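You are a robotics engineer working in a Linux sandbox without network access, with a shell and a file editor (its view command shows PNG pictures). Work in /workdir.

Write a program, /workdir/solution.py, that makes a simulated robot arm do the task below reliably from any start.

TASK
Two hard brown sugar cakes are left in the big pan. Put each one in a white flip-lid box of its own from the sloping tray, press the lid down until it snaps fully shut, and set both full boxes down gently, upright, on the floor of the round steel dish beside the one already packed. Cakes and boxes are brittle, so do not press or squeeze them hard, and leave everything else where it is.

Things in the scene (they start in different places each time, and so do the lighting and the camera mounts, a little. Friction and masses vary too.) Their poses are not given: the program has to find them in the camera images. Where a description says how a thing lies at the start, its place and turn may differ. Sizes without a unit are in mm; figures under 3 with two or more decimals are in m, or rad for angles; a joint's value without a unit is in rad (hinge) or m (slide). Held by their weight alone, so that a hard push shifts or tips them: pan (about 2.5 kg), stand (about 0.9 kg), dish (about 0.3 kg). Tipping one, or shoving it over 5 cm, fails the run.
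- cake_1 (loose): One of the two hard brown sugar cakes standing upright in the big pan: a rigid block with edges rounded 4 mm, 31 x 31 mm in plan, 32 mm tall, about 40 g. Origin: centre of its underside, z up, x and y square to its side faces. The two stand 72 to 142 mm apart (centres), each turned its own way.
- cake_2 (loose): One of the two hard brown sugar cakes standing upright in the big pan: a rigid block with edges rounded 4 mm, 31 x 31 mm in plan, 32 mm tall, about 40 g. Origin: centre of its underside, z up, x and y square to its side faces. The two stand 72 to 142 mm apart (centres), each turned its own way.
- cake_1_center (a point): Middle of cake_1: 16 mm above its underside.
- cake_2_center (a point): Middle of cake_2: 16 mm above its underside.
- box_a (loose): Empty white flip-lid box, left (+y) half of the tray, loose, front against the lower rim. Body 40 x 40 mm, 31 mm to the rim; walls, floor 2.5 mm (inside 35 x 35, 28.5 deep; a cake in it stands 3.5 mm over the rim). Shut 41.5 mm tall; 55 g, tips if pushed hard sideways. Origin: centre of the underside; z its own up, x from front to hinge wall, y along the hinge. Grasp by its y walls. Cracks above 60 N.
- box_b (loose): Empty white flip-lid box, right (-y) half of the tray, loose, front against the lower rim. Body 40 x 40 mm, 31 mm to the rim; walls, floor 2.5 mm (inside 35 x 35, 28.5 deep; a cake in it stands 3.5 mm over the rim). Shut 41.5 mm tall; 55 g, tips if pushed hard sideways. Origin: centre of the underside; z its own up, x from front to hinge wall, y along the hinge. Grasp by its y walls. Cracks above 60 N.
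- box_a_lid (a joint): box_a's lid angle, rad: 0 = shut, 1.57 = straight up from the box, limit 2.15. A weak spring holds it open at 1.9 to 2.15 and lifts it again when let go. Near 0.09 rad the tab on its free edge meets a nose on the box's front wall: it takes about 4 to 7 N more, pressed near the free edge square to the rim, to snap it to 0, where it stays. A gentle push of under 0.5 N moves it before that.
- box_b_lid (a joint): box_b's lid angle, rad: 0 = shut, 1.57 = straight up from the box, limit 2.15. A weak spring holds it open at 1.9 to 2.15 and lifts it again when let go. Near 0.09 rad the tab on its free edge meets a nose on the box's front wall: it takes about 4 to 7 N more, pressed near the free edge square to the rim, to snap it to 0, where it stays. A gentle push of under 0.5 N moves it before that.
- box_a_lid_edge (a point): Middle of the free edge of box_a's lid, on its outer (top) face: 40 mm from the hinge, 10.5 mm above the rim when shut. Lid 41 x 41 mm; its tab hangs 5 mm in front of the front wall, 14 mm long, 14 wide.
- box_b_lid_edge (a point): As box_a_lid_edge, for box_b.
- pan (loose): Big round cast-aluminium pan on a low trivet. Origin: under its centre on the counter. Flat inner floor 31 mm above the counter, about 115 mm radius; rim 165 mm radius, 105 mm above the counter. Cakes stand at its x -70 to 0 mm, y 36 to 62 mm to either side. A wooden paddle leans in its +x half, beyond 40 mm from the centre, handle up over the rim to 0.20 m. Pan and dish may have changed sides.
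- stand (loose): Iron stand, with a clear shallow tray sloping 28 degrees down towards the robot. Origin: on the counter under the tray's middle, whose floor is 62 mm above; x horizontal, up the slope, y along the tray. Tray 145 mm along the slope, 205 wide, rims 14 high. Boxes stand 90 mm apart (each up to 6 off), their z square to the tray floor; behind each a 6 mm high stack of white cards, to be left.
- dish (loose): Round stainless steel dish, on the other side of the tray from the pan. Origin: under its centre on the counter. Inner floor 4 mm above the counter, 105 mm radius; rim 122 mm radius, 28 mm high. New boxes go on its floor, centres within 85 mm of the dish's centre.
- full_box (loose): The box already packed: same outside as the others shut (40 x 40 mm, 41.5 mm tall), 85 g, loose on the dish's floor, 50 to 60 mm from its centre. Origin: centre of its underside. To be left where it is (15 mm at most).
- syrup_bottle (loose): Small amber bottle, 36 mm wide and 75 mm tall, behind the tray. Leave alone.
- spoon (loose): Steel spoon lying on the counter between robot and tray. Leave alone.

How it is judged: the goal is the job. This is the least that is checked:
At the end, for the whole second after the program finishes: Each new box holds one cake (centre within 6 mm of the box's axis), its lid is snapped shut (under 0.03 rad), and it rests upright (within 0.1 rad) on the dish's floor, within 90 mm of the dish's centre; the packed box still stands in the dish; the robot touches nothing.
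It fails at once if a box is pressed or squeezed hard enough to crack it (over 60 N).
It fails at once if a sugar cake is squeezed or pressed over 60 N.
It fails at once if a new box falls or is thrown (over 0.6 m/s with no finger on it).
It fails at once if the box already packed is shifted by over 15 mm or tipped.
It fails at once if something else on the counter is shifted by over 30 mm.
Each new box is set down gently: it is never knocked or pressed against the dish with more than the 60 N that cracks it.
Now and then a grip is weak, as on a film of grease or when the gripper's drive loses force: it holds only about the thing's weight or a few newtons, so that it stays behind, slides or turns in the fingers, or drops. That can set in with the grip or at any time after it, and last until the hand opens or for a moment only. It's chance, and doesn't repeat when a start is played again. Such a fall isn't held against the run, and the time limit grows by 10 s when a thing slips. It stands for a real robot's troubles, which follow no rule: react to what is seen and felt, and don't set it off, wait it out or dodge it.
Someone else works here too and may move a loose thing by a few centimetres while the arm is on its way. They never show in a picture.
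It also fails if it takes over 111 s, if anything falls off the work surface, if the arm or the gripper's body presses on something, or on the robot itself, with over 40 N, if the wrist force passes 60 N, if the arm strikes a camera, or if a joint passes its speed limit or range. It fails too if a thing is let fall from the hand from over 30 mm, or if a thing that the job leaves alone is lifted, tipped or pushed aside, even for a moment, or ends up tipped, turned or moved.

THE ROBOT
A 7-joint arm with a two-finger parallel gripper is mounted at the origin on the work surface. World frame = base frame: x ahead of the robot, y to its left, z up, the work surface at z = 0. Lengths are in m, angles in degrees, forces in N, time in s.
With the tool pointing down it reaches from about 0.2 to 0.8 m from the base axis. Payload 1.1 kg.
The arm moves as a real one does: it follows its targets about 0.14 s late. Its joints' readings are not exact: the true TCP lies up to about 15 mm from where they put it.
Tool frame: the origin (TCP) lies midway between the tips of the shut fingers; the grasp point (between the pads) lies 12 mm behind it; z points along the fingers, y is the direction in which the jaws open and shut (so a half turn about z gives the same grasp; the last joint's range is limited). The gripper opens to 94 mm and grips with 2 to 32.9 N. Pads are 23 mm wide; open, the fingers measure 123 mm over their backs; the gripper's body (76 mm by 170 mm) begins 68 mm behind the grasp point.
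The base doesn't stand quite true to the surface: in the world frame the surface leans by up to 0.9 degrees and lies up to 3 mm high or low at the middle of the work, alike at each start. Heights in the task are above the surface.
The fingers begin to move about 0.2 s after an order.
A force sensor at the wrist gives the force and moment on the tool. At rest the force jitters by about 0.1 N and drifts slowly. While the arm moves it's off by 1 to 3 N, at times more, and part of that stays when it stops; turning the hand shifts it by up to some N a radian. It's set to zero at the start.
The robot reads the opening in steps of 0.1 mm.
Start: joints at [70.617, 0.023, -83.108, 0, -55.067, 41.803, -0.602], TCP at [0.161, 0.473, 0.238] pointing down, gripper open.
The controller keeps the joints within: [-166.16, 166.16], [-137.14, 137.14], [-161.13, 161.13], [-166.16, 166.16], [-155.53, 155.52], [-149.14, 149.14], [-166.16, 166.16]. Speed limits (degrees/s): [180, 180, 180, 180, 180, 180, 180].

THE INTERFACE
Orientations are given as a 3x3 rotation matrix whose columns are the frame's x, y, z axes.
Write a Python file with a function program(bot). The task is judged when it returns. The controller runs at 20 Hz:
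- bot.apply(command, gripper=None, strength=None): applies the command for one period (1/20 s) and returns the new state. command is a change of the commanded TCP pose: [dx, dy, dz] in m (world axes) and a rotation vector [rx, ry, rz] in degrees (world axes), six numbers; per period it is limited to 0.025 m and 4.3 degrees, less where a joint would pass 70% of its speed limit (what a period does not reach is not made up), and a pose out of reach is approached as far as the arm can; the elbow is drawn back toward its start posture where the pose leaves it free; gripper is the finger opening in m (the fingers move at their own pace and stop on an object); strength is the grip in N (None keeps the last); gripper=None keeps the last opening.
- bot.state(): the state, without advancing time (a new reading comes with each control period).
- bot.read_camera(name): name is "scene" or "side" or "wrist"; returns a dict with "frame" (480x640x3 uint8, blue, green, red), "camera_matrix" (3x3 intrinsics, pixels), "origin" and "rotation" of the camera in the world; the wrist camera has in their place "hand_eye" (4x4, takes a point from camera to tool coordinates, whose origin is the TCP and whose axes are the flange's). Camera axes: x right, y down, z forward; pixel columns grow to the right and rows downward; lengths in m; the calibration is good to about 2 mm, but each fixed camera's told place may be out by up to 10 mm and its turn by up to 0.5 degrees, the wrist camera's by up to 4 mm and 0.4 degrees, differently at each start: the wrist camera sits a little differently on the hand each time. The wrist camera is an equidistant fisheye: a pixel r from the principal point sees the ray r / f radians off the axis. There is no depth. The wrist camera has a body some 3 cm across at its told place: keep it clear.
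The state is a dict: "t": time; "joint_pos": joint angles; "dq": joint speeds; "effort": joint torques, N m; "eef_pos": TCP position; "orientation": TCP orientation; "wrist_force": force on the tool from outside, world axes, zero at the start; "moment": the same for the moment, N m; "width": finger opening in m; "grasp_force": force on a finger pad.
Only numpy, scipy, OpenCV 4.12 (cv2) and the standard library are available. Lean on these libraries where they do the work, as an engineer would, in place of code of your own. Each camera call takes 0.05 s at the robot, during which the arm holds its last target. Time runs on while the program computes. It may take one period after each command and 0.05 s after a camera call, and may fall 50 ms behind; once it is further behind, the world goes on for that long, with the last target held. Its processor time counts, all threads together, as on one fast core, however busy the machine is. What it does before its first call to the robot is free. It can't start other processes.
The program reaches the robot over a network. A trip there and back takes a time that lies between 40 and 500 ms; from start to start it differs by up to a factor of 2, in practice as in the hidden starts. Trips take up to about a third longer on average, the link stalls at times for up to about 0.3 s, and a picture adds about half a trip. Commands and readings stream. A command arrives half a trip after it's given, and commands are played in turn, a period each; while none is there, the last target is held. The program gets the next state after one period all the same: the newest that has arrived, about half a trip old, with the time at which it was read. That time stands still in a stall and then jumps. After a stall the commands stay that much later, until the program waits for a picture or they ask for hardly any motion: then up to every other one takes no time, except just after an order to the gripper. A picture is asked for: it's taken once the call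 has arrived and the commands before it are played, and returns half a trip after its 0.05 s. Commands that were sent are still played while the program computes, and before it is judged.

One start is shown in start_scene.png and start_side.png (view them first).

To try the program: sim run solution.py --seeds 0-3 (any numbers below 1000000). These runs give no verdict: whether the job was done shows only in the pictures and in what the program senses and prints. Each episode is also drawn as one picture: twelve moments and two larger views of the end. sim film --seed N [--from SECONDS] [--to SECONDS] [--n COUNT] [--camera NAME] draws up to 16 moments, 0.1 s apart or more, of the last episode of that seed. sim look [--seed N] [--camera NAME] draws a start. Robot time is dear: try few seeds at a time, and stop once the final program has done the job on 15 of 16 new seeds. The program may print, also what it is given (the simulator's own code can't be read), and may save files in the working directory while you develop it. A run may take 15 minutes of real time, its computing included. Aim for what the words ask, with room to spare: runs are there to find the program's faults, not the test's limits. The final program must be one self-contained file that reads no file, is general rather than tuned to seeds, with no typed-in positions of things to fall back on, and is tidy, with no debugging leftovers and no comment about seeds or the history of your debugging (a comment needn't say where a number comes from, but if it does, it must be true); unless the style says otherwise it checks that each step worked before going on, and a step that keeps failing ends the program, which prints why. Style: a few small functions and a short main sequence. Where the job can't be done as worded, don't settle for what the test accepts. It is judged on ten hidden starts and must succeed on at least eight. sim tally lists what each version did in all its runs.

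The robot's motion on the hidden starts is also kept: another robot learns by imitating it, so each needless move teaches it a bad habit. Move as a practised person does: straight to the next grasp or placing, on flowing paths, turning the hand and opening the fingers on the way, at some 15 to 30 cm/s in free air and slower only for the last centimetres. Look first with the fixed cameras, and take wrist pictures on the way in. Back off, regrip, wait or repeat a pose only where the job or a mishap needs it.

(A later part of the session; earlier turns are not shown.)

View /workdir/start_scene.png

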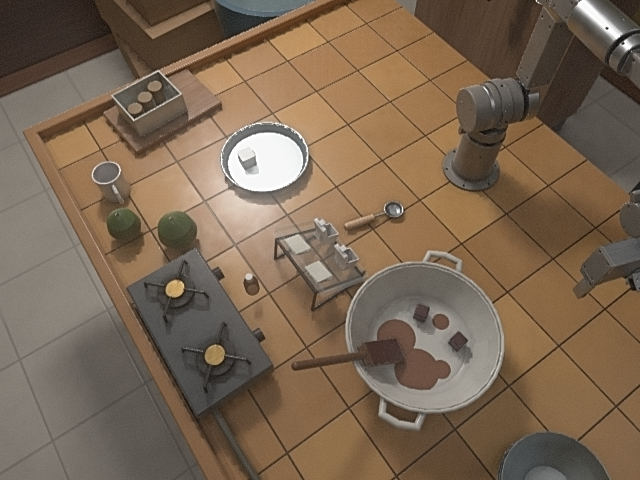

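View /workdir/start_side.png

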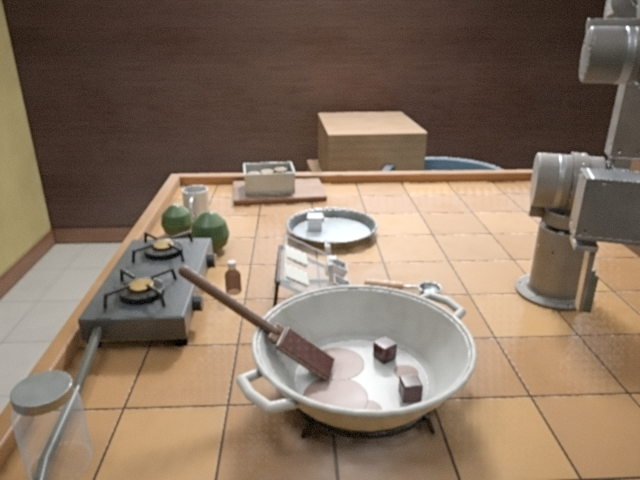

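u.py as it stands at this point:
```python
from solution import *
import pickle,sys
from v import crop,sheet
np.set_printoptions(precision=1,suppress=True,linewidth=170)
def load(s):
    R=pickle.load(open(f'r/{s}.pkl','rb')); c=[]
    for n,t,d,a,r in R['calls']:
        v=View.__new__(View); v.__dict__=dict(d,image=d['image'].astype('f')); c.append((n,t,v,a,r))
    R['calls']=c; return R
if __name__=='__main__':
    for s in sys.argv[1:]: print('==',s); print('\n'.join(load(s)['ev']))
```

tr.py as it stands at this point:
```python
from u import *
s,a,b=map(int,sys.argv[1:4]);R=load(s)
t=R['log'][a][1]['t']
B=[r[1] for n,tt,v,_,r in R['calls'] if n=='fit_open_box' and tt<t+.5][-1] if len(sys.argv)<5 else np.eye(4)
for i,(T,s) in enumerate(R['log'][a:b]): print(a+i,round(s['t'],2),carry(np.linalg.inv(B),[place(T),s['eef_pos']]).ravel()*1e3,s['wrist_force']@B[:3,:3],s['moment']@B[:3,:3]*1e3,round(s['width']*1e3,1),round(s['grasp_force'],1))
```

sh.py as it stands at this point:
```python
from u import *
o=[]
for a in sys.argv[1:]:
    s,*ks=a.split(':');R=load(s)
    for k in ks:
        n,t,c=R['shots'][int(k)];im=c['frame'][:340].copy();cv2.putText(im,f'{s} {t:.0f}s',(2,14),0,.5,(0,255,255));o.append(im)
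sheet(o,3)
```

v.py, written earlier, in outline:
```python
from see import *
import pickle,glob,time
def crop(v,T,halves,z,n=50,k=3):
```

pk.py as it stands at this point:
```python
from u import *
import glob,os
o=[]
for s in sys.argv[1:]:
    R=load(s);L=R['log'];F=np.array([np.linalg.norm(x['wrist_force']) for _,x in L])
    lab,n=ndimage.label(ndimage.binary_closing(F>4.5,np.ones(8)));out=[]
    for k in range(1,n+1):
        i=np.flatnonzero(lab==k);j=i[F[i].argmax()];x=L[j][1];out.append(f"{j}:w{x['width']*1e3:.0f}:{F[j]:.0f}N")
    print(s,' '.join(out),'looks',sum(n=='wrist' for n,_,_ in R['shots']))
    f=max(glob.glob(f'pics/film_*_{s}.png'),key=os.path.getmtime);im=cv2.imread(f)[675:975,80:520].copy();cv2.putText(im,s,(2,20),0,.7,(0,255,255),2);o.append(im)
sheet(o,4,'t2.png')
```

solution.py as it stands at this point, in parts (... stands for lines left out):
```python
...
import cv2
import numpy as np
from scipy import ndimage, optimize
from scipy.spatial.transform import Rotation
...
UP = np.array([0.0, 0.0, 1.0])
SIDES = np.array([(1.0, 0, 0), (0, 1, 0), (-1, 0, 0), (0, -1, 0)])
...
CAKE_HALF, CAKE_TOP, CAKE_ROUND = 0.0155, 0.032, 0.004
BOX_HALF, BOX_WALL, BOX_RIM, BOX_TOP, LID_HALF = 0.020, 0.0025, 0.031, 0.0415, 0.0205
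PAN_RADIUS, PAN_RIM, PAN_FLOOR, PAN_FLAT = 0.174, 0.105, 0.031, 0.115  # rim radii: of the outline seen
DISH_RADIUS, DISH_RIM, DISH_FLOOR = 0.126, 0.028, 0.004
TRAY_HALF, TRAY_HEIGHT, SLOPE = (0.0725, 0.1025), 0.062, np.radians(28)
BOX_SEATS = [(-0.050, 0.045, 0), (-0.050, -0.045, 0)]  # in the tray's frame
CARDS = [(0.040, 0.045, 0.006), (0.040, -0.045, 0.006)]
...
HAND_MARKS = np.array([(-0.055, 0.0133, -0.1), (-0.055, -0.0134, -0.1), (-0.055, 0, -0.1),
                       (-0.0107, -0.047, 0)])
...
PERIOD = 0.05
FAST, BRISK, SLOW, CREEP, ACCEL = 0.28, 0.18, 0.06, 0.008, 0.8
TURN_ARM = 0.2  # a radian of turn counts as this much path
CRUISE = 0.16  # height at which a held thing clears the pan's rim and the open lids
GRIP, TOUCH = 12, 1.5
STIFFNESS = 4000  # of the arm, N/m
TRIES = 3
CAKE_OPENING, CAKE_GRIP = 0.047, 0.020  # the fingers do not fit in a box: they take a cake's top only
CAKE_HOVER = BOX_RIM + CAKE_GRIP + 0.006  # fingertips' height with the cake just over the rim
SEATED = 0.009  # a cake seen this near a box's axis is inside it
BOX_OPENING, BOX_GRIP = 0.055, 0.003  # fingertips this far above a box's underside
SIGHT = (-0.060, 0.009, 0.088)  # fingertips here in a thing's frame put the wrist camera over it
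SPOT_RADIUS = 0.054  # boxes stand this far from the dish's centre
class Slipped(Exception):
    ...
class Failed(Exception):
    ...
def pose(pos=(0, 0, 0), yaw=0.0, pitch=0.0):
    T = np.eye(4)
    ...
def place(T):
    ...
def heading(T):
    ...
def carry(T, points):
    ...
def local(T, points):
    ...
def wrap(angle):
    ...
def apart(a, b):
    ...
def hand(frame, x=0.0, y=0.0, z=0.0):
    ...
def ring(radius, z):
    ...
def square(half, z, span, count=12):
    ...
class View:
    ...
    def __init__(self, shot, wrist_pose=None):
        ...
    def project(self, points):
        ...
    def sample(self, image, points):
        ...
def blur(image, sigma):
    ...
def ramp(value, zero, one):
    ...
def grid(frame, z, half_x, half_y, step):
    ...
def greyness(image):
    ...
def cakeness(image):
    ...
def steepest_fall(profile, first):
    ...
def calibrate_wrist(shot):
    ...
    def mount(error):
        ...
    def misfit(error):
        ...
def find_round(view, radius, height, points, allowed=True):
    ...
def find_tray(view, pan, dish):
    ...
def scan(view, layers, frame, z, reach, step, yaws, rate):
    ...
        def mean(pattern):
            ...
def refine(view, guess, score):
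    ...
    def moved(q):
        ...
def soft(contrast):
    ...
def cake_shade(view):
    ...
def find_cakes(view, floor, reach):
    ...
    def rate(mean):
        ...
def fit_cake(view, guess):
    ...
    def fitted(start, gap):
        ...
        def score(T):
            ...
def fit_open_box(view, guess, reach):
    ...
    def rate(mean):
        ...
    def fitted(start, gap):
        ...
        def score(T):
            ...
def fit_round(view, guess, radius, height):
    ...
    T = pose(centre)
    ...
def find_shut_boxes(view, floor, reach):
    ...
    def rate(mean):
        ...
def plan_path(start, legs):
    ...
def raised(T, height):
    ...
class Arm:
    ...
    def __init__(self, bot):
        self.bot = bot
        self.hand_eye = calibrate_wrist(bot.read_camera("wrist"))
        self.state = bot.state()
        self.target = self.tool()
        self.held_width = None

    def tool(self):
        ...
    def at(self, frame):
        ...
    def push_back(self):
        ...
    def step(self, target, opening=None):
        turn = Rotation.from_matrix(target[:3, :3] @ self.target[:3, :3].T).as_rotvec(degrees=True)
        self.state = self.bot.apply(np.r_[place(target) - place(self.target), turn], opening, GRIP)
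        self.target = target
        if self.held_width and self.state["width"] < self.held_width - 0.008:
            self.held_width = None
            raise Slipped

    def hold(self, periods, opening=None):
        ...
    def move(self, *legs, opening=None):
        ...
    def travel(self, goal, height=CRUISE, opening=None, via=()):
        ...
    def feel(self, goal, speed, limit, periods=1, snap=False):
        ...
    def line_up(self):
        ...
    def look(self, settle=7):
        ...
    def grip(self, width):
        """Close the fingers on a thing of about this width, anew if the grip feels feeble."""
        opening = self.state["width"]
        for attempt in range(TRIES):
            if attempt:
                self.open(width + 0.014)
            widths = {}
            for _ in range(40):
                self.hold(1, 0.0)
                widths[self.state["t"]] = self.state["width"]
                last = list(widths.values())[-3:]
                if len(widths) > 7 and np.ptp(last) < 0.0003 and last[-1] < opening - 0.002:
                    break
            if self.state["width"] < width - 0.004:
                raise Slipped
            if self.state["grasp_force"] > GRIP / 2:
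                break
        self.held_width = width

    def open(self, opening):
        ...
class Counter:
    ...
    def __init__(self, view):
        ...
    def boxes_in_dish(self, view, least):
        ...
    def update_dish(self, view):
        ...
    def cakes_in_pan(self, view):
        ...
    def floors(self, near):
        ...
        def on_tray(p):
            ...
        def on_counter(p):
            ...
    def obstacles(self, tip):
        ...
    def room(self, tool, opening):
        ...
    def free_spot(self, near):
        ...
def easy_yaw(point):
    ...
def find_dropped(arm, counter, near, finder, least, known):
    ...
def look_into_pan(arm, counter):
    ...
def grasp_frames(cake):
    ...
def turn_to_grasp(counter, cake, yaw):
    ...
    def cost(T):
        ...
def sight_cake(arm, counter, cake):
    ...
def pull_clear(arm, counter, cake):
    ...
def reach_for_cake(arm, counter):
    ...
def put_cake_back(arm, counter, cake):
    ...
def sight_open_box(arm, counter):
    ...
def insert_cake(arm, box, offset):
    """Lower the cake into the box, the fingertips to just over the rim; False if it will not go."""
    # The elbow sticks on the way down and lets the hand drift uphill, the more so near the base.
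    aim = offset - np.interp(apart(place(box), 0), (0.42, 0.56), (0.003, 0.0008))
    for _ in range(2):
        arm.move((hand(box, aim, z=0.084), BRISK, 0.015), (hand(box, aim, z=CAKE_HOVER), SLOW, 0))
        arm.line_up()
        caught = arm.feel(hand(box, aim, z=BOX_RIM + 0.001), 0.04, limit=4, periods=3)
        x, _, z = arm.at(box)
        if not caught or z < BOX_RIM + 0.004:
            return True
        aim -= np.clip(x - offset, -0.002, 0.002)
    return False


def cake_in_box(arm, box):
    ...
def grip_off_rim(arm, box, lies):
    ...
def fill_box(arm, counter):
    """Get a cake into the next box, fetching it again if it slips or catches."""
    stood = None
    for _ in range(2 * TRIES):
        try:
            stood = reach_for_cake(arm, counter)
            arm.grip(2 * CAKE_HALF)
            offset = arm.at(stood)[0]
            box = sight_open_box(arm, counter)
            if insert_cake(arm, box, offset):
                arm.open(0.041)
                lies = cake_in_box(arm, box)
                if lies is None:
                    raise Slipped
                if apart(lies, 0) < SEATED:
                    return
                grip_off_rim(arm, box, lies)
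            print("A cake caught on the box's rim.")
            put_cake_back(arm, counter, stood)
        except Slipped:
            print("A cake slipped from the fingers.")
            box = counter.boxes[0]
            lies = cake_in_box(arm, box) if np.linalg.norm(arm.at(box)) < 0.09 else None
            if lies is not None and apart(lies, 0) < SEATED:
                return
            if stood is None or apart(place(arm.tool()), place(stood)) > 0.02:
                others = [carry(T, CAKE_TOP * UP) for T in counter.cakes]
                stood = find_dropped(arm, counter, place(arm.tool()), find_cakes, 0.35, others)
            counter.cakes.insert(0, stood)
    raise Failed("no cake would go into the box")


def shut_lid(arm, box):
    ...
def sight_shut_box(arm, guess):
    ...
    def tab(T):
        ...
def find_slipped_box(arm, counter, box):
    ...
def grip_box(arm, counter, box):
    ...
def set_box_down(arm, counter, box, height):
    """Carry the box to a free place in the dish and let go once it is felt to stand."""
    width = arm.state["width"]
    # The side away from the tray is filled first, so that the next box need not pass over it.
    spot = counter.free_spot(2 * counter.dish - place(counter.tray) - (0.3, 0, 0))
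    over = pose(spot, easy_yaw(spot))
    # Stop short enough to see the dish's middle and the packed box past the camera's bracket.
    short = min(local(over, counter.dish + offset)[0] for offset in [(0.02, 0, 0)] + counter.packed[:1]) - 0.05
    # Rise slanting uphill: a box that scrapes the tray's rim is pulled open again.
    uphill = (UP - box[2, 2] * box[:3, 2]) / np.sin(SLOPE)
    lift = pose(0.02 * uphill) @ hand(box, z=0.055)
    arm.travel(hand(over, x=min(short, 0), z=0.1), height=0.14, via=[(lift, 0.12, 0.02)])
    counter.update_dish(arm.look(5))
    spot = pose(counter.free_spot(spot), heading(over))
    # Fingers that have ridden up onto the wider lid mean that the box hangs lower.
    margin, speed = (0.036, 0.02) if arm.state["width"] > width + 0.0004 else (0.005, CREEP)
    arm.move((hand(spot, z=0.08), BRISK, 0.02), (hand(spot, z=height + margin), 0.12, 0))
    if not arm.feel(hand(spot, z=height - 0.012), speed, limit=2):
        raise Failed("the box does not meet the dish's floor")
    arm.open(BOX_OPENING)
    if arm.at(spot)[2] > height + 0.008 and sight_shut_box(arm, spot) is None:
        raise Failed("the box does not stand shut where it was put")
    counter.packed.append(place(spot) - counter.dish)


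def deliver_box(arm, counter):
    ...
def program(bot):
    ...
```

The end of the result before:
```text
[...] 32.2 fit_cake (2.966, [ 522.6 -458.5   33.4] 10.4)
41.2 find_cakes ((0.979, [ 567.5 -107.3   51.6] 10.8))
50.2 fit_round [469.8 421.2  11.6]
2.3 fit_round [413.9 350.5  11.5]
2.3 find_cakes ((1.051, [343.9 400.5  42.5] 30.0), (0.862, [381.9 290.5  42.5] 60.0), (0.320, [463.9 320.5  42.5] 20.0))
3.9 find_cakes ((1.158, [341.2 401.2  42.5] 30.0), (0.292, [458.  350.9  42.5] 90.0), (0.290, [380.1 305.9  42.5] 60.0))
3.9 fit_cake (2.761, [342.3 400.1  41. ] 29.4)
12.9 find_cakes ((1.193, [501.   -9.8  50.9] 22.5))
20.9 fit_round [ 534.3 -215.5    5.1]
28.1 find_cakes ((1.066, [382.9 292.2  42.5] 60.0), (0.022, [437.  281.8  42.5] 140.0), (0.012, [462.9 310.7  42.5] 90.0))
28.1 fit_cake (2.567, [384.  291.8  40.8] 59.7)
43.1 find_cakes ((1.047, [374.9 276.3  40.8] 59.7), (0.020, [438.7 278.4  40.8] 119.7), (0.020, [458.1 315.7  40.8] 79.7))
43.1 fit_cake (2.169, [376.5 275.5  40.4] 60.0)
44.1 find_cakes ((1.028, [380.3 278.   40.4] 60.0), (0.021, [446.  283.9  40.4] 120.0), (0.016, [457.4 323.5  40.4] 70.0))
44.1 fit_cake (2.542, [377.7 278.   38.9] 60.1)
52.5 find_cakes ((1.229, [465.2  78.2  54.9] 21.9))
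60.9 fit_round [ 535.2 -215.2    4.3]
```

```bash
cd /workdir; python3 u.py 0 | sed -n '/^28.1/,/^43/p' | cut -c1-120; python3 tr.py 0 515 575 w | cut -c1-125; python3 tr.py 0 632 648 | cut -c1-120; python3 sh.py 0:6:7:8:9:10:2;  sim film --seed 0 --from 27.5 --to 34 --n 12 --camera side
```

View /workdir/t.png

```text
28.1 find_cakes ((1.066, [382.9 292.2  42.5] 60.0), (0.022, [437.  281.8  42.5] 140.0), (0.012, [462.9 310.7  42.5] 90.0
28.1 fit_cake (2.567, [384.  291.8  40.8] 59.7)
30.5 grip[537:555] w=31.0 g=12.0 (None, [384.4 292.3  61.9] 59.7)
32.9 fit_open_box (2.882, [471.5  80.   47.1] 22.0)
35.2 feel[628:641] w=31.0 g=12.0 (True, [454.1  71.5  89.4] 22.0)
37.5 feel[671:687] w=31.0 g=12.0 (True, [454.6  72.5  82. ] 21.9)
41.3 feel[729:763] w=31.0 g=12.0 (True, [384.3 292.3  59.6] 59.7)
43.1 find_cakes ((1.047, [374.9 276.3  40.8] 59.7), (0.020, [438.7 278.4  40.8] 119.7), (0.020, [458.1 315.7  40.8] 79.7
515 28.42 [346.5 245.9 129.9 344.8 243.3 132.2] [-0.1  0.1  0.4] [-6.8 -5.9  2.8] 47.0 0.0
516 28.42 [349.5 249.6 129.1 344.8 243.3 132.2] [-0.1  0.1  0.4] [-6.8 -5.9  2.8] 47.0 0.0
517 28.42 [353.7 254.8 128.1 344.8 243.3 132.2] [-0.1  0.1  0.4] [-6.8 -5.9  2.8] 47.0 0.0
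518 28.42 [359.  261.2 126.8 344.8 243.3 132.2] [-0.1  0.1  0.4] [-6.8 -5.9  2.8] 47.0 0.0
519 28.72 [364.5 268.  125.5 344.5 243.2 131.4] [0.3 0.2 0.1] [-12.7 -20.2  -1.2] 47.0 0.0
520 28.76 [370.  274.7 124.1 344.5 243.2 131.4] [0.2 0.1 0.1] [  1.4 -19.3   0.7] 47.0 0.0
521 28.81 [375.1 281.  121.7 344.5 243.1 131.4] [0.2 0.1 0.2] [-0.2 -5.   5.2] 47.0 0.0
522 28.86 [379.1 285.8 118.2 344.6 243.2 131.2] [0.1 0.1 0.4] [-8.1 -6.2  6.2] 47.0 0.0
523 28.92 [381.8 289.1 113.7 344.6 243.7 130.2] [ 0.1 -0.2  0.5] [-24.4  -3.    9. ] 47.0 0.0
524 28.96 [383.4 291.1 108.2 344.7 244.5 128.5] [-0.3  0.2  0.4] [-44.2  41.9   1.4] 47.0 0.0
525 29.02 [384.  291.8 102.1 346.5 247.2 126.5] [ 0.1 -0.2  0.5] [-47.5  23.9   1.2] 47.0 0.0
526 29.07 [384.  291.8  96.2 350.  251.6 125.7] [ 0.3 -0.5  0.7] [-34.9  11.6  -1.9] 47.0 0.0
527 29.11 [384.  291.8  90.4 354.  256.2 125. ] [0.7 0.6 0.8] [-8.6  6.3  1.1] 47.0 0.0
528 29.17 [384.  291.8  84.5 360.1 263.4 123.8] [ 1.6 -1.1  0.4] [ 1.4 -1.5 -0. ] 47.0 0.0
529 29.21 [384.  291.8  79.7 364.5 268.8 122.5] [ 0.2 -1.6  0.3] [-10.2   1.7   3.3] 47.0 0.0
530 29.26 [384.  291.8  76.2 369.6 275.  120.4] [-0.3 -0.4  0.7] [ 19.4 -17.9  -2.4] 47.0 0.0
531 29.31 [384.  291.8  73.2 374.2 280.5 117.4] [-1.1 -0.2  1.2] [ 24.6 -37.6  -0.7] 47.0 0.0
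532 29.36 [384.  291.8  70.3 377.5 284.7 113.5] [ 0.1 -0.1  0.9] [ 29.  -35.3  -2.5] 47.0 0.0
533 29.42 [384.  291.8  67.3 379.4 287.6 107.8] [-0.2 -0.3  1.4] [ 1.8 -5.7  1.3] 47.0 0.0
534 29.47 [384.  291.8  64.4 381.  289.5 103.1] [-0.3  0.3 -0.3] [ 1.9 12.6  7.6] 47.0 0.0
535 29.52 [384.  291.8  61.7 383.5 291.6  99.7] [-0.4  1.7 -0.1] [ 7.  -5.1 -1.8] 47.0 0.0
536 29.57 [384.  291.8  60.8 385.6 293.2  96.1] [0.2 0.4 0.5] [ 16.1 -36.4   3.6] 47.0 0.0
537 29.6 [384.  291.8  60.8 386.2 293.7  93. ] [-0.4  1.  -0.5] [ 14.5 -26.9  -3. ] 47.0 0.0
538 29.66 [384.  291.8  60.8 385.9 293.5  87. ] [ 0.4  0.2 -0.6] [ -0.7 -11.2  -0.4] 47.0 0.0
539 29.71 [384.  291.8  60.8 385.3 293.   82. ] [ 0.2  0.1 -1.2] [-7.8 -4.   2.7] 47.0 0.0
540 29.77 [384.  291.8  60.8 384.8 292.6  77.2] [-0.2  0.7  0.3] [ 0.  -4.1  3.3] 47.0 0.0
541 29.81 [384.  291.8  60.8 384.7 292.6  74.4] [-0.   0.9  0.2] [ 1.1 -9.3  2.5] 47.0 0.0
542 29.87 [384.  291.8  60.8 384.6 292.5  70.6] [ 0.1  0.1 -0.3] [-1.6 -9.  -6.4] 47.0 0.0
543 29.92 [384.  291.8  60.8 384.6 292.5  67.6] [ 0.5  0.7 -0.5] [ 4.9 -8.5  5.9] 47.0 0.0
544 29.96 [384.  291.8  60.8 384.4 292.4  65.4] [ 0.5  0.6 -0.4] [-9.3 -7.5 -2.5] 47.0 0.0
545 30.02 [384.  291.8  60.8 384.1 292.2  63.1] [ 0.1  0.1 -0.5] [-5.5 -3.5  6.4] 47.0 0.0
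546 30.07 [384.  291.8  60.8 384.1 292.1  62.2] [ 0.2 -0.1 -0. ] [-6.1 -2.7  4.3] 47.0 0.0
547 30.11 [384.  291.8  60.8 384.1 292.1  61.9] [ 0.  -0.2  0.1] [ 0.1 -0.2 -5.8] 47.0 0.0
548 30.15 [384.  291.8  60.8 384.2 292.2  61.9] [-0.  -0.1  0.2] [ -7.7 -11.9   1.6] 44.7 0.0
549 30.15 [384.  291.8  60.8 384.2 292.2  61.9] [-0.  -0.1  0.2] [ -7.7 -11.9   1.6] 44.7 0.0
550 30.15 [384.  291.8  60.8 384.2 292.2  61.9] [-0.  -0.1  0.2] [ -7.7 -11.9   1.6] 44.7 0.0
551 30.15 [384.  291.8  60.8 384.2 292.2  61.9] [-0.  -0.1  0.2] [ -7.7 -11.9   1.6] 44.7 0.0
552 30.36 [384.  291.8  60.8 384.4 292.3  61.9] [ 0.1 -0.1  0.2] [-7.5  3.1  3.8] 31.0 12.0
553 30.42 [384.  291.8  60.8 384.4 292.3  61.9] [0.2 0.  0.2] [-19.1   4.6  -1. ] 31.0 12.0
554 30.47 [384.  291.8  60.8 384.4 292.3  61.9] [0.2 0.1 0.2] [-4.4  2.3 -2.7] 31.0 12.0
555 30.52 [384.  291.8  61.8 384.4 292.3  61.9] [ 0.2 -0.   0.2] [-6.6 -6.1 -1. ] 31.0 12.0
556 30.55 [384.  291.8  64.7 384.4 292.3  61.9] [ 0.2 -0.1  0.2] [-15.3  -0.4  -3.3] 31.0 12.0
557 30.62 [384.  291.8  69.5 384.4 292.3  61.9] [0.1 0.1 0.4] [-10.7   1.1   6.7] 31.0 12.0
558 30.67 [384.  291.8  76.4 384.4 292.3  61.9] [ 0.2 -0.   0.3] [-12.3 -10.2   0.5] 31.0 12.0
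559 30.71 [384.  291.8  85.1 384.4 292.3  61.9] [0.2 0.  0.1] [-8.1 -1.4 -0.5] 31.0 12.0
560 30.76 [384.  291.8  95.8 384.4 292.4  61.9] [0.2 0.  0.3] [-10.1   1.7   1.8] 31.0 12.0
561 30.81 [384.  291.8 108.4 384.4 292.3  61.9] [0.1 0.1 0.3] [ 4.6 -4.3  0.3] 31.0 12.0
562 30.85 [384.  291.4 120.1 384.3 292.3  61.9] [ 0.7  0.7 -0.2] [ 27.1 -55.7   0.3] 31.0 12.0
563 30.91 [384.  289.5 129.9 382.6 291.   62.2] [ 0.3 -0.2 -1.1] [ 13.1 -25.1   2. ] 31.0 12.0
564 30.97 [383.9 286.4 138.  380.2 289.2  66.3] [-0.7 -0.4 -1.1] [-31.3  26.7  -3.6] 31.0 12.0
565 31.02 [383.9 282.1 144.8 379.9 289.   74.1] [-0.8  0.3 -1.5] [-13.1   8.2   0.2] 31.0 12.0
566 31.06 [383.8 276.5 150.3 380.7 289.6  83.1] [-0.3 -0.1 -1.4] [1.3 4.8 5. ] 31.0 12.0
567 31.11 [383.7 269.3 154.7 382.1 290.6  95.9] [-0.3 -0.6 -0.8] [ 10.1 -10.4   5.6] 31.0 12.0
568 31.16 [383.6 260.2 157.9 383.3 291.6 109.1] [ 0.1  0.7 -0.5] [ 14.9 -23.1  -1.6] 31.0 12.0
569 31.22 [383.5 249.3 159.7 383.9 292.  123.1] [1.4 0.6 0.6] [ 16.5 -29.6   8.4] 31.0 12.0
570 31.25 [383.4 237.8 160.  383.7 291.4 130. ] [ 0.9  1.2 -1. ] [ 34.4 -13.7   0.2] 31.0 12.0
571 31.31 [383.2 226.2 160.  383.6 288.4 140.1] [-0.1  1.4 -2.3] [ 9.9 58.2  1.1] 31.0 12.0
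572 31.36 [383.1 214.7 160.  384.9 284.7 149.2] [ 0.   1.  -0.3] [62.4 -9.7  6.4] 31.0 12.0
573 31.41 [383.  203.2 160.  385.8 279.  156.4] [0.2 0.  1. ] [ 27.  -10.9   7.3] 31.0 12.0
574 31.47 [382.8 191.7 160.  386.3 270.3 161.9] [-1.   1.2  1.4] [38.4 12.5 12.6] 31.0 12.0
632 34.83 [-1.4  0.  47.  -0.8  0.4 57.7] [ 0.7 -0.1  0.1] [-20.5 287.   16.8] 31.0 5.4
633 34.88 [-1.4  0.  45.  -0.3  0.3 57.6] [0.5 0.3 0.5] [-12.7 290.1   9.7] 31.0 3.6
634 34.94 [-1.4 -0.  43.   0.2  0.  56.4] [ 0.1 -0.5  0. ] [-16.  277.7  11.7] 30.8 12.0
635 34.98 [-1.4 -0.  41.   0.4 -0.1 55.1] [-0.3 -0.7 -0.3] [ -8.8 292.5  11.5] 30.8 12.0
636 35.03 [-1.4  0.  39.   0.5 -0.2 53.3] [ 0.3 -0.6 -0.6] [-11.6 298.5   9. ] 30.8 12.0
637 35.09 [-1.4 -0.  37.   1.1 -0.5 51.3] [2.6 0.2 9. ] [293.5  72.5 -17.5] 30.8 12.0
638 35.13 [-1.4 -0.  36.4  1.8 -0.9 50. ] [ 2.8 -0.4  9.2] [201.7  42.2  -4.4] 30.8 12.0
639 35.17 [-1.4 -0.  35.8  2.3 -1.1 48.8] [2.8 0.3 9. ] [221.9 -11.9  -8.3] 31.0 12.0
640 35.23 [-1.4 -0.  51.   2.8 -1.4 46.4] [2.8 0.5 8.6] [245.5  14.8 -11.4] 31.0 12.0
641 35.28 [-1.5 -0.  51.9  2.6 -1.4 44.5] [1.5 0.4 8.1] [150.3 185.   -8.1] 31.0 12.0
642 35.34 [-1.6 -0.  54.6  2.6 -1.5 42.4] [ 3.4  0.7 13.5] [258.8   8.2 -17.1] 31.0 12.0
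643 35.39 [-1.9 -0.  59.   3.1 -1.8 40.9] [ 3.3  1.8 13.8] [513.2 -91.6 -10.3] 31.0 12.0
644 35.42 [-2.3 -0.  65.2  3.3 -1.8 40.3] [ 3.2  1.9 13.8] [ 553.7 -128.1  -25.5] 31.0 12.0
645 35.48 [-2.6  0.  70.8  2.9 -1.6 40.7] [ 0.2 -2.  -0.4] [-136.7  252.8   12.9] 31.0 12.0
646 35.53 [-2.9 -0.  74.6  1.7  0.3 43.6] [ 0.3 -1.   0.1] [-21.3 314.3   5.6] 31.0 12.0
647 35.58 [-3.1  0.  76.6  0.9  2.1 47.3] [ 0.7 -0.9 -0.8] [ 23.8 286.4  16.2] 31.0 12.0
picture: /workdir/pics/part_1_0.png
```

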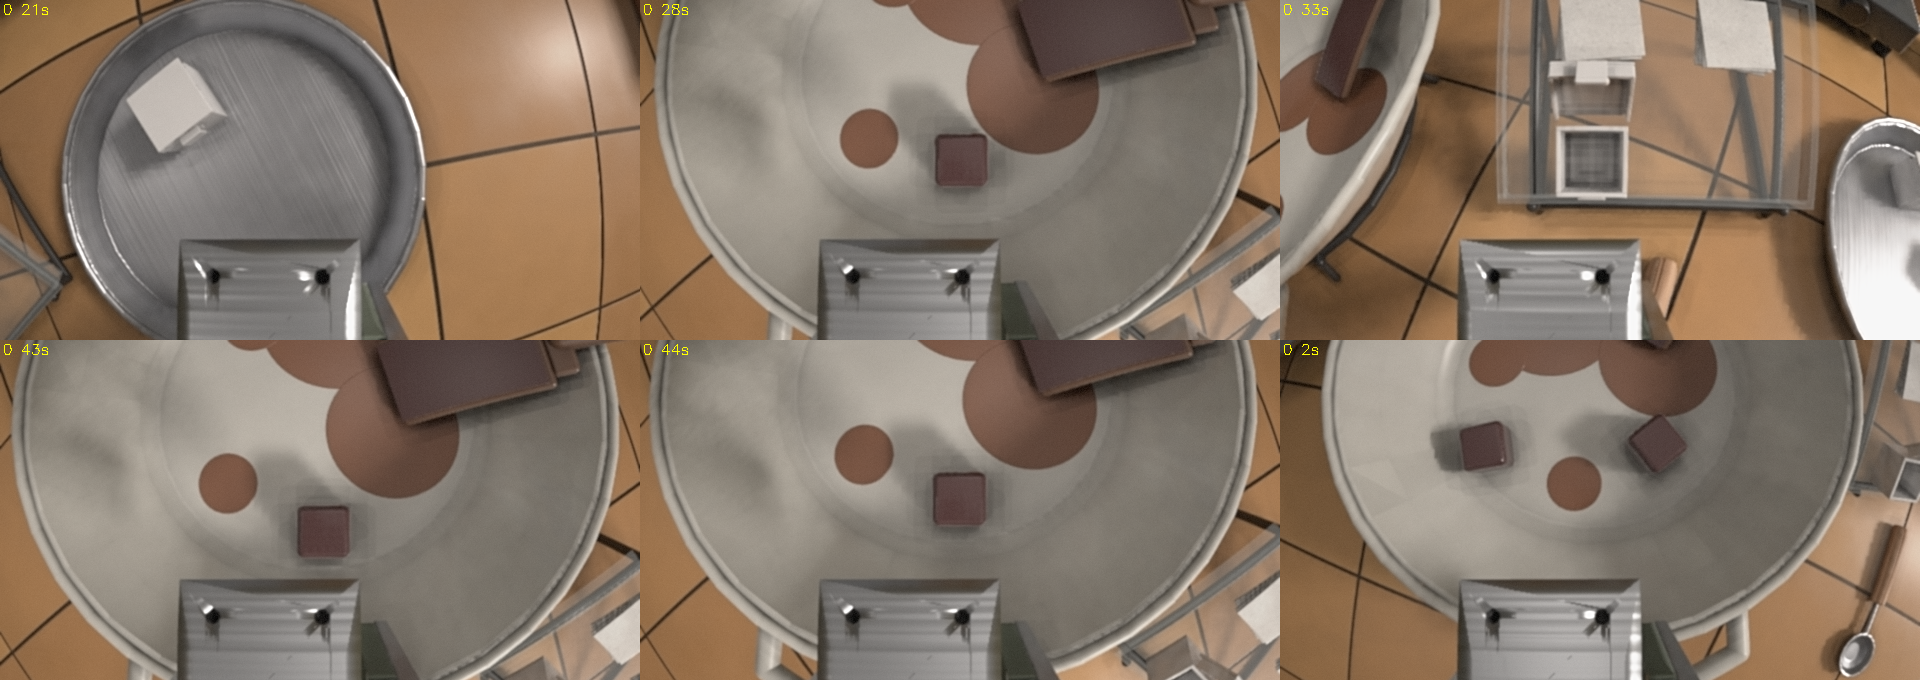

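```bash
cd /workdir; python3 - <<'E'
s=open('act.py').read()
def rep(a,b):
    global s
    assert s.count(a)==1,a; s=s.replace(a,b)
rep("        self.target = self.tool()\n        self.held_width = None\n","        self.target = self.tool()\n        self.held_width = None\n        self.faltered = False  # the grip has been weak at some time: the thing may have shifted\n")
rep('''        if self.held_width and self.state["width"]''','''        self.faltered |= self.state["grasp_force"] < GRIP / 3
        if self.held_width and self.state["width"]''')
rep("        self.held_width = width\n","        self.held_width, self.faltered = width, False\n")
rep("    for _ in range(2):\n        arm.move((hand(box, aim","    for _ in range(2):\n        if arm.faltered:\n            break\n        arm.move((hand(box, aim")
rep("A cake caught on the box's rim.","A cake does not sit true; putting it down to grip it afresh.")
rep('''    # Fingers that have ridden up onto the wider lid mean that the box hangs lower.
    margin, speed = (0.036, 0.02) if arm.state["width"] > width + 0.0004 else (0.005, CREEP)''','''    # After a weak grip, or with the pads on the wider lid, the box may hang lower.
    slid = arm.faltered or arm.state["width"] > width + 0.0004
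    margin, speed = (0.036, 0.015) if slid else (0.005, CREEP)''')
open('act.py','w').write(s)
E
cat see.py act.py > solution.py
cat > ends.py <<'E'
import sys,glob,os,cv2,numpy as np
from v import sheet
o=[]
for s in sys.argv[1:]:
    im=cv2.imread(max(glob.glob(f'pics/film_*_{s}.png'),key=os.path.getmtime))
    im=np.hstack([im[715:1015,130:490],im[825:1125,780:1140]]);cv2.putText(im,s,(2,20),0,.7,(0,255,255),2);o.append(im)
sheet(o,2)
E
sim run solution.py --seeds 100-107 | grep -v drawn | sed 's/(forces smoothed.*limit)//'; python3 ends.py {100..107}
```

View /workdir/t.png

```text
seed 100: ran (48.59 s, 0.17 s of it while the program computed)
  peaks : {'wrist_N': 20.7, 'joint_speed': 0.3}
seed 101: ran (52.73 s, 0.1 s of it while the program computed)
  peaks : {'wrist_N': 12.71, 'joint_speed': 0.41}
seed 102: ran (52.85 s, 0.14 s of it while the program computed)
  peaks : {'wrist_N': 12.57, 'joint_speed': 0.38}
seed 103: ran (53.18 s, 0.15 s of it while the program computed)
  peaks : {'wrist_N': 18.45, 'joint_speed': 0.29}
seed 104: ran (50.75 s, 0.09 s of it while the program computed)
  peaks : {'wrist_N': 15.27, 'joint_speed': 0.44}
seed 105: ran (56.8 s, 0.21 s of it while the program computed)
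  peaks : {'wrist_N': 16.16, 'joint_speed': 0.44}
seed 106: ran (56.13 s, 0.14 s of it while the program computed)
  peaks : {'wrist_N': 12.94, 'joint_speed': 0.47}
seed 107: ran (51.53 s, 0.14 s of it while the program computed)
  peaks : {'wrist_N': 19.23, 'joint_speed': 0.43}
8 run
```

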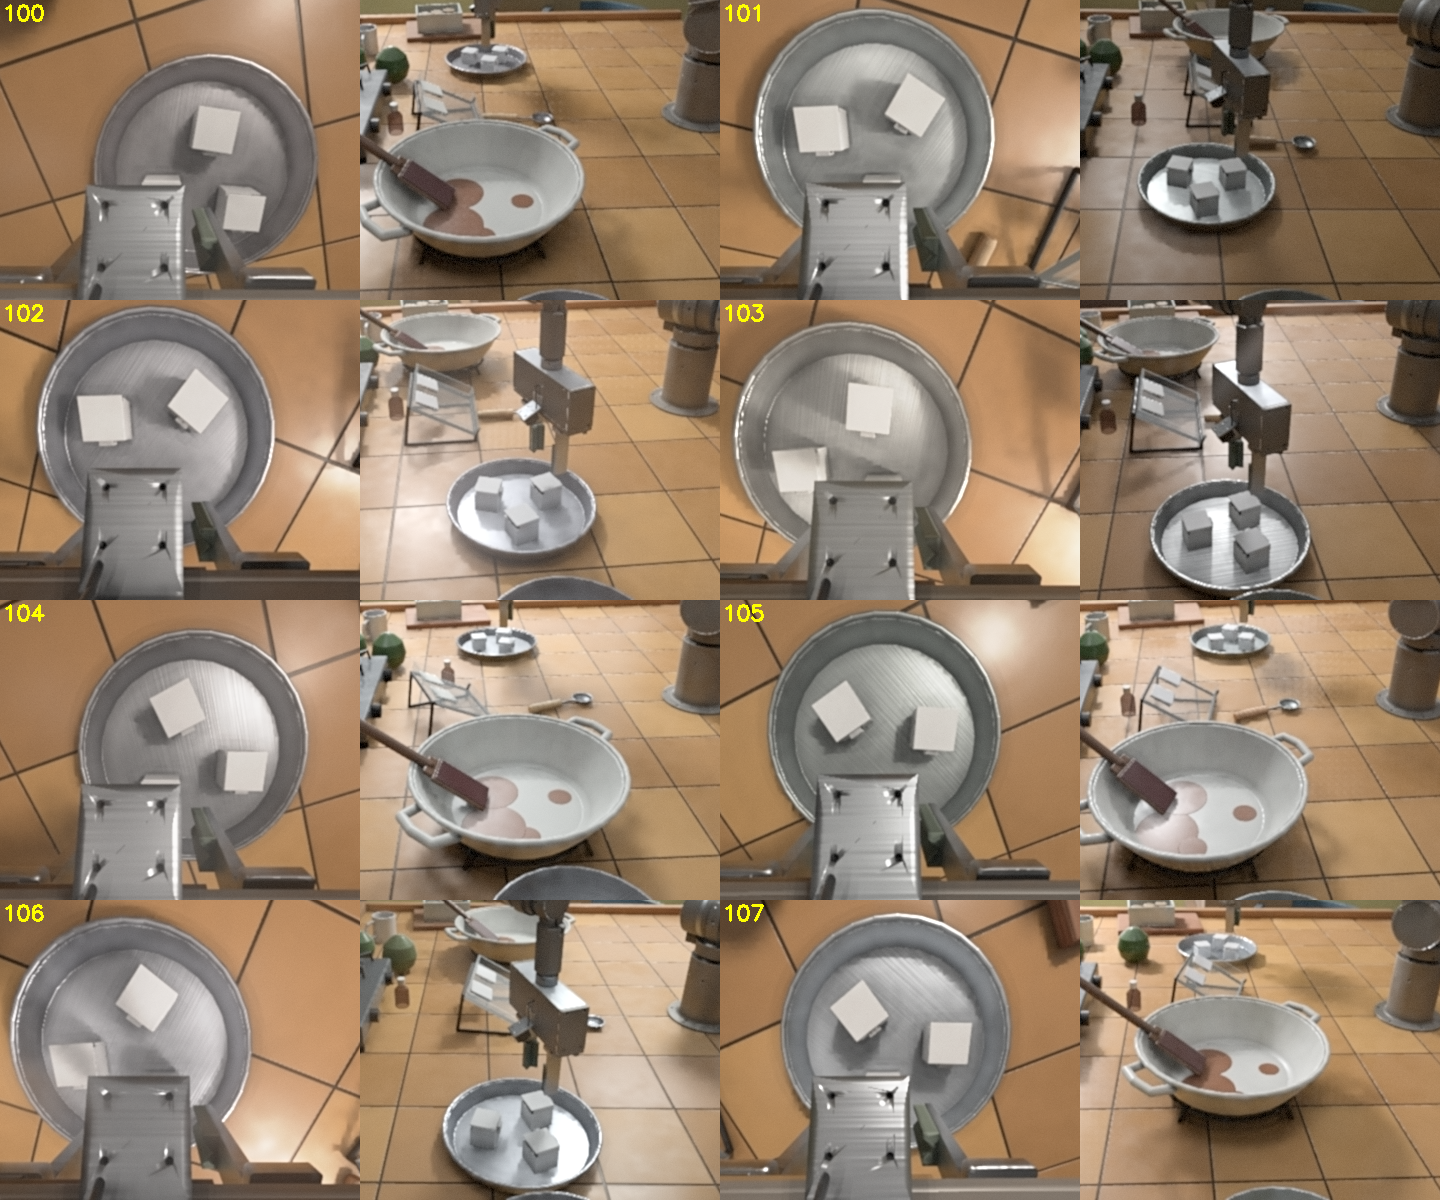

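```bash
cd /workdir; sim run solution.py --seeds 108-115 | grep -v drawn | sed 's/(forces smoothed.*limit)//'; python3 ends.py {108..115}; sim tally solution.py
```

View /workdir/t.png

```text
seed 108: ran (53.43 s, 0.1 s of it while the program computed)
  peaks : {'wrist_N': 15.41, 'joint_speed': 0.46}
seed 109: ran (59.17 s, 0.09 s of it while the program computed)
  peaks : {'wrist_N': 18.18, 'joint_speed': 0.46}
  printed:
    A cake slipped from the fingers.
seed 110: ran (52.66 s, 0.15 s of it while the program computed)
  peaks : {'wrist_N': 13.74, 'joint_speed': 0.49}
seed 111: ran (52.34 s, 0.07 s of it while the program computed)
  peaks : {'wrist_N': 19.4, 'joint_speed': 0.4}
seed 112: ran (50.98 s, 0.14 s of it while the program computed)
  peaks : {'wrist_N': 16.38, 'joint_speed': 0.69}
seed 113: ran (61.63 s, 0.14 s of it while the program computed)
  peaks : {'wrist_N': 20.78, 'joint_speed': 0.33}
  printed:
    A cake does not sit true; putting it down to grip it afresh.
seed 114: ran (57.23 s, 0.17 s of it while the program computed)
  peaks : {'wrist_N': 16.58, 'joint_speed': 0.27}
  printed:
    A cake slipped from the fingers.
seed 115: ran (52.77 s, 0.12 s of it while the program computed)
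  peaks : {'wrist_N': 13.45, 'joint_speed': 0.5}
8 run
versions 1-1: 2 runs
version 2, p1.py: 16 runs, on seeds 0-15; peak wrist force 0 N, highest fall 0 mm, largest shift of a thing to be left alone 0 mm
version 3, p2.py: 2 runs, on seeds 0-1; peak wrist force 1 N, highest fall 0 mm, largest shift of a thing to be left alone 0 mm
version 4, p3.py: 2 runs, on seeds 0,2; peak wrist force 27 N, highest fall 0 mm, largest shift of a thing to be left alone 2 mm
version 5, dev.py: 2 runs, on seeds 0-1; peak wrist force 12 N, highest fall 0 mm, largest shift of a thing to be left alone 4 mm
version 6, dev.py: 4 runs, on seeds 0-3; peak wrist force 32 N, highest fall 4 mm, largest shift of a thing to be left alone 36 mm
version 7, dev.py: 8 runs, on seeds 2,4-10; peak wrist force 50 N, highest fall 5 mm, largest shift of a thing to be left alone 16 mm
version 8, dev.py: 2 runs, on seeds 2,8; peak wrist force 30 N, highest fall 3 mm, largest shift of a thing to be left alone 2 mm
version 9, dev.py: 4 runs, on seeds 11-14; peak wrist force 18 N, highest fall 114 mm, largest shift of a thing to be left alone 4 mm
version 10, dev.py: 3 runs, on seeds 12-14; peak wrist force 39 N, highest fall 116 mm, largest shift of a thing to be left alone 33 mm
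version 11, dev.py: 8 runs, on seeds 20-27; peak wrist force 18 N, highest fall 4 mm, largest shift of a thing to be left alone 2 mm
version 12, dev.py: 2 runs, on seeds 0,24; peak wrist force 20 N, highest fall 4 mm, largest shift of a thing to be left alone 1 mm
version 13, solution.py as it stands: 16 runs, on seeds 100-115; peak wrist force 21 N, highest fall 4 mm, largest shift of a thing to be left alone 4 mm
```

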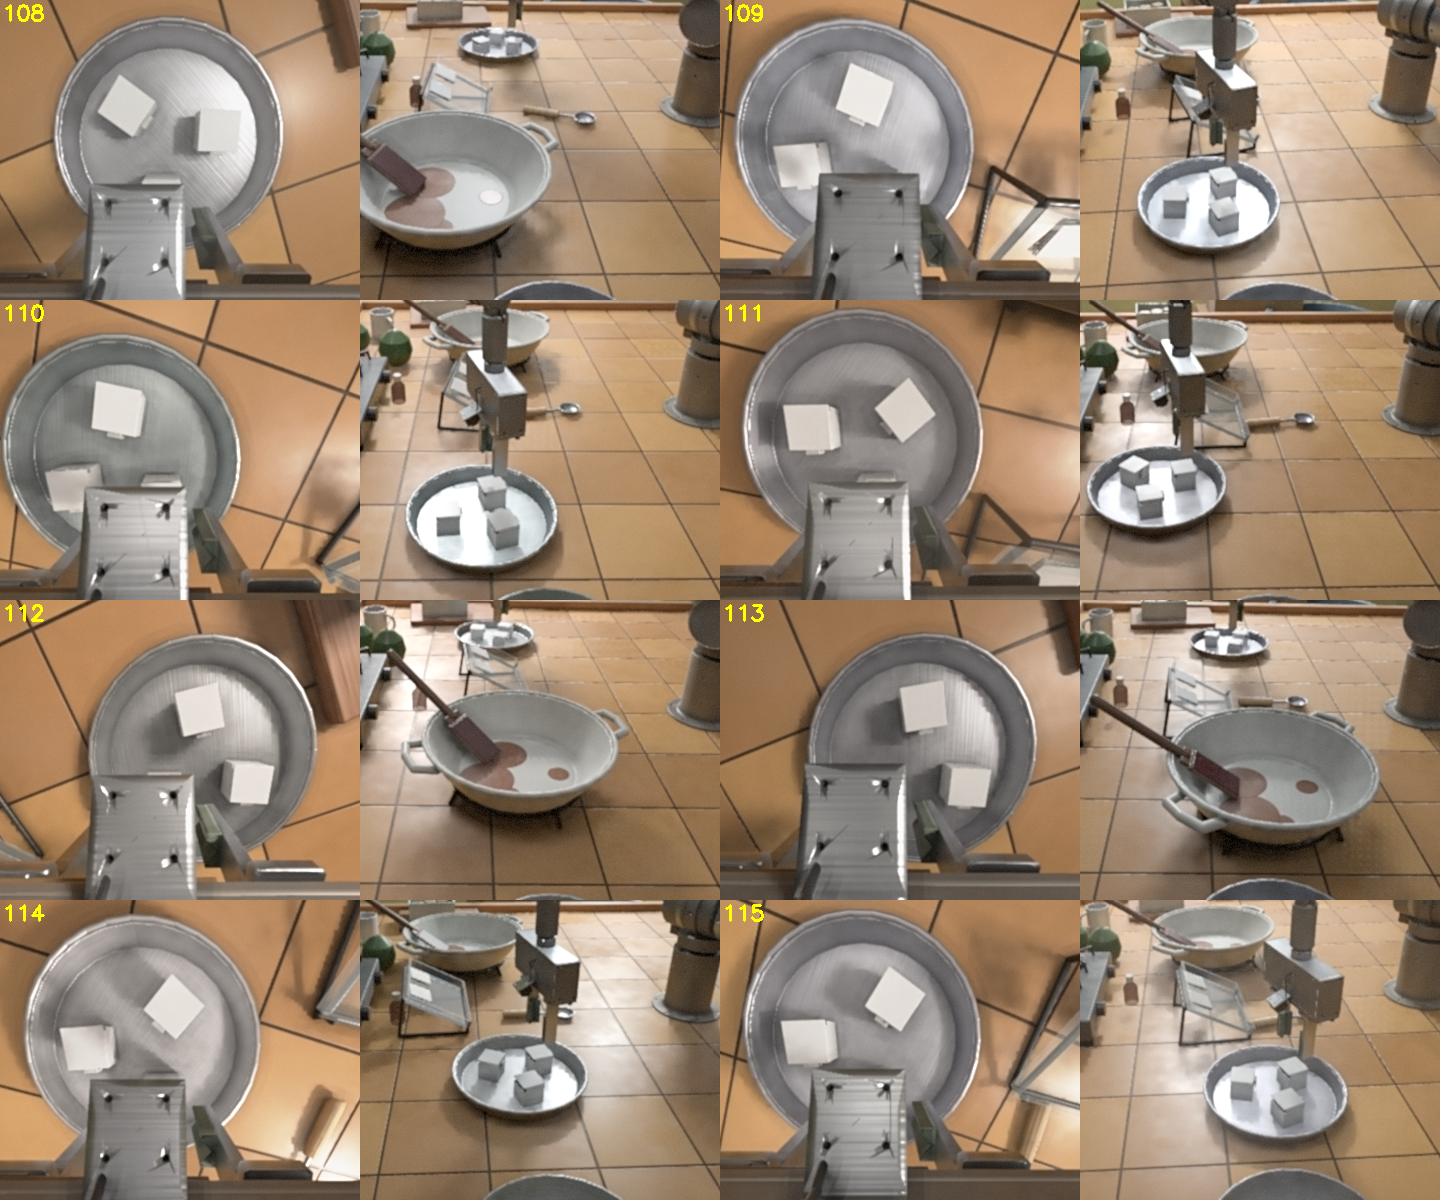

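```bash
cd /workdir; cat > df.py <<'E'
import glob,os,cv2,numpy as np
from v import sheet
o=[]
for f in ['pics/film_28_0.png','pics/film_24_1.png']+[max(glob.glob(f'pics/film_*_{s}.png'),key=os.path.getmtime) for s in range(100,116)]:
    im=cv2.imread(f,0);a,b=im[:225,:300],im[450:675,900:1200]
    d=cv2.resize(np.dstack([a,a,b])[40:220,80:260],None,fx=1.75,fy=1.75,interpolation=2);cv2.putText(d,f[10:-4],(2,16),0,.55,(0,255,255),2);o.append(d)
sheet(o,6)
E
python3 df.py; grep -n -i -e seed -e pickle -e 'open(.*[rw]b' -e debug solution.py; wc -l solution.py
```

View /workdir/t.png

```text
902 solution.py
```

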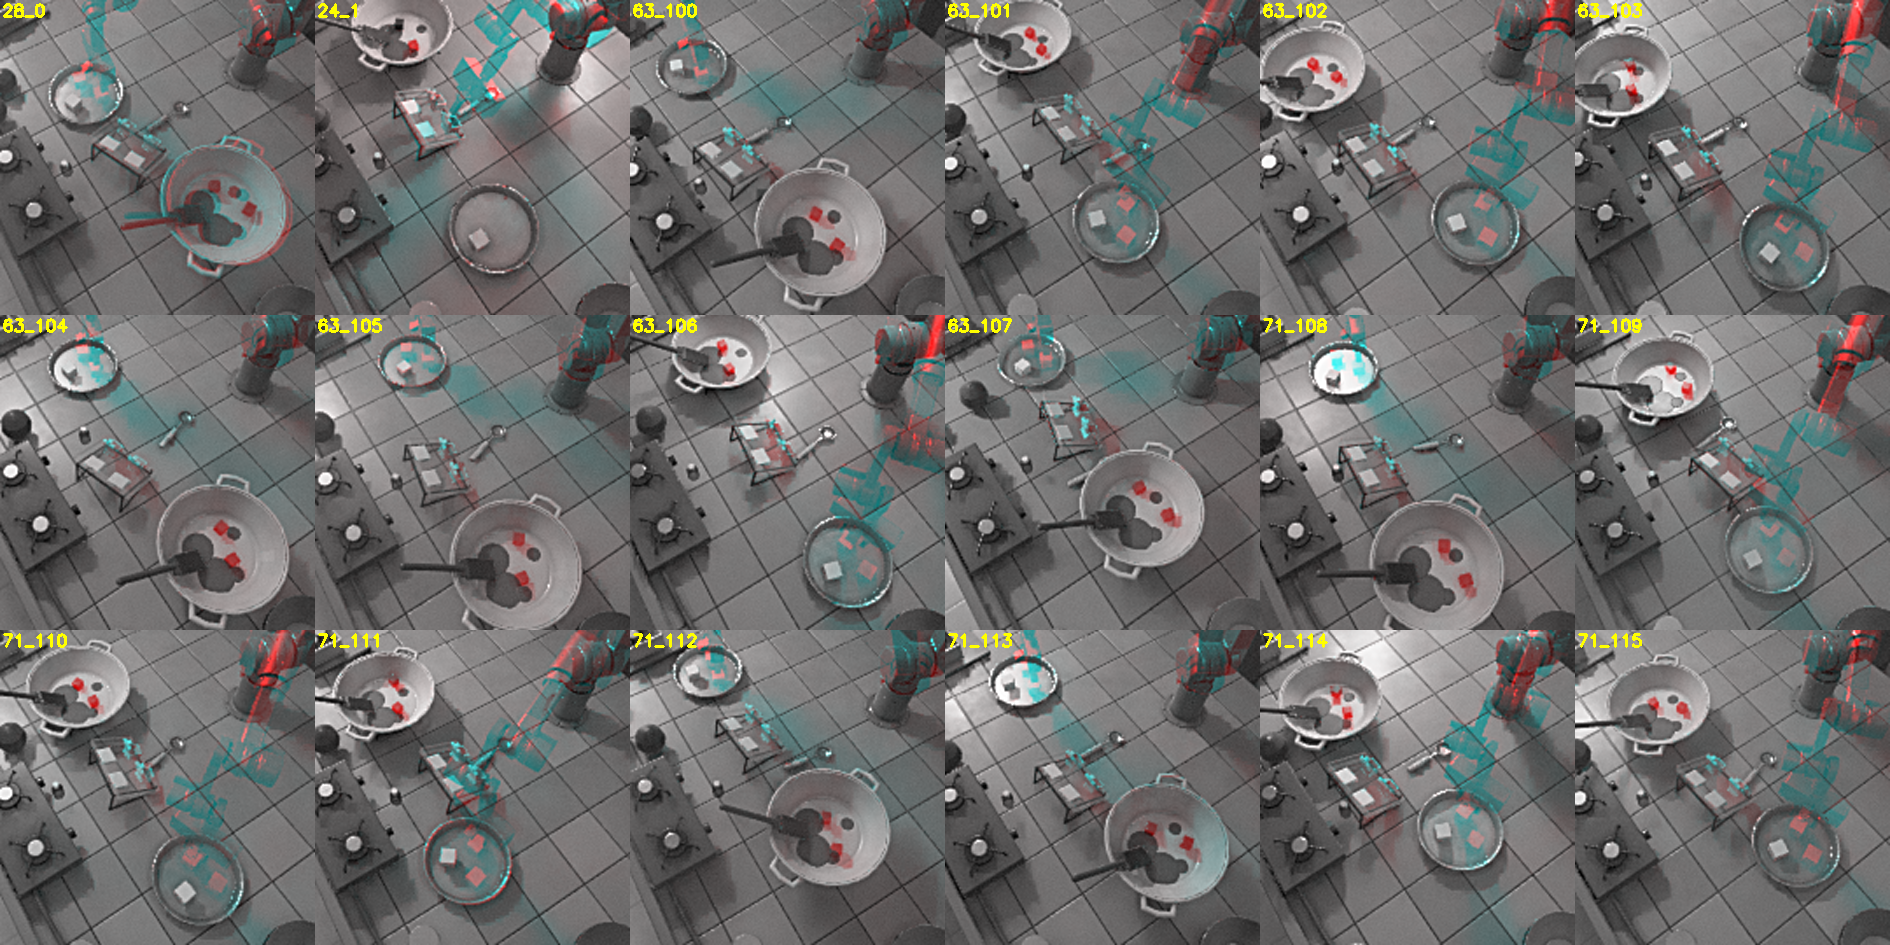

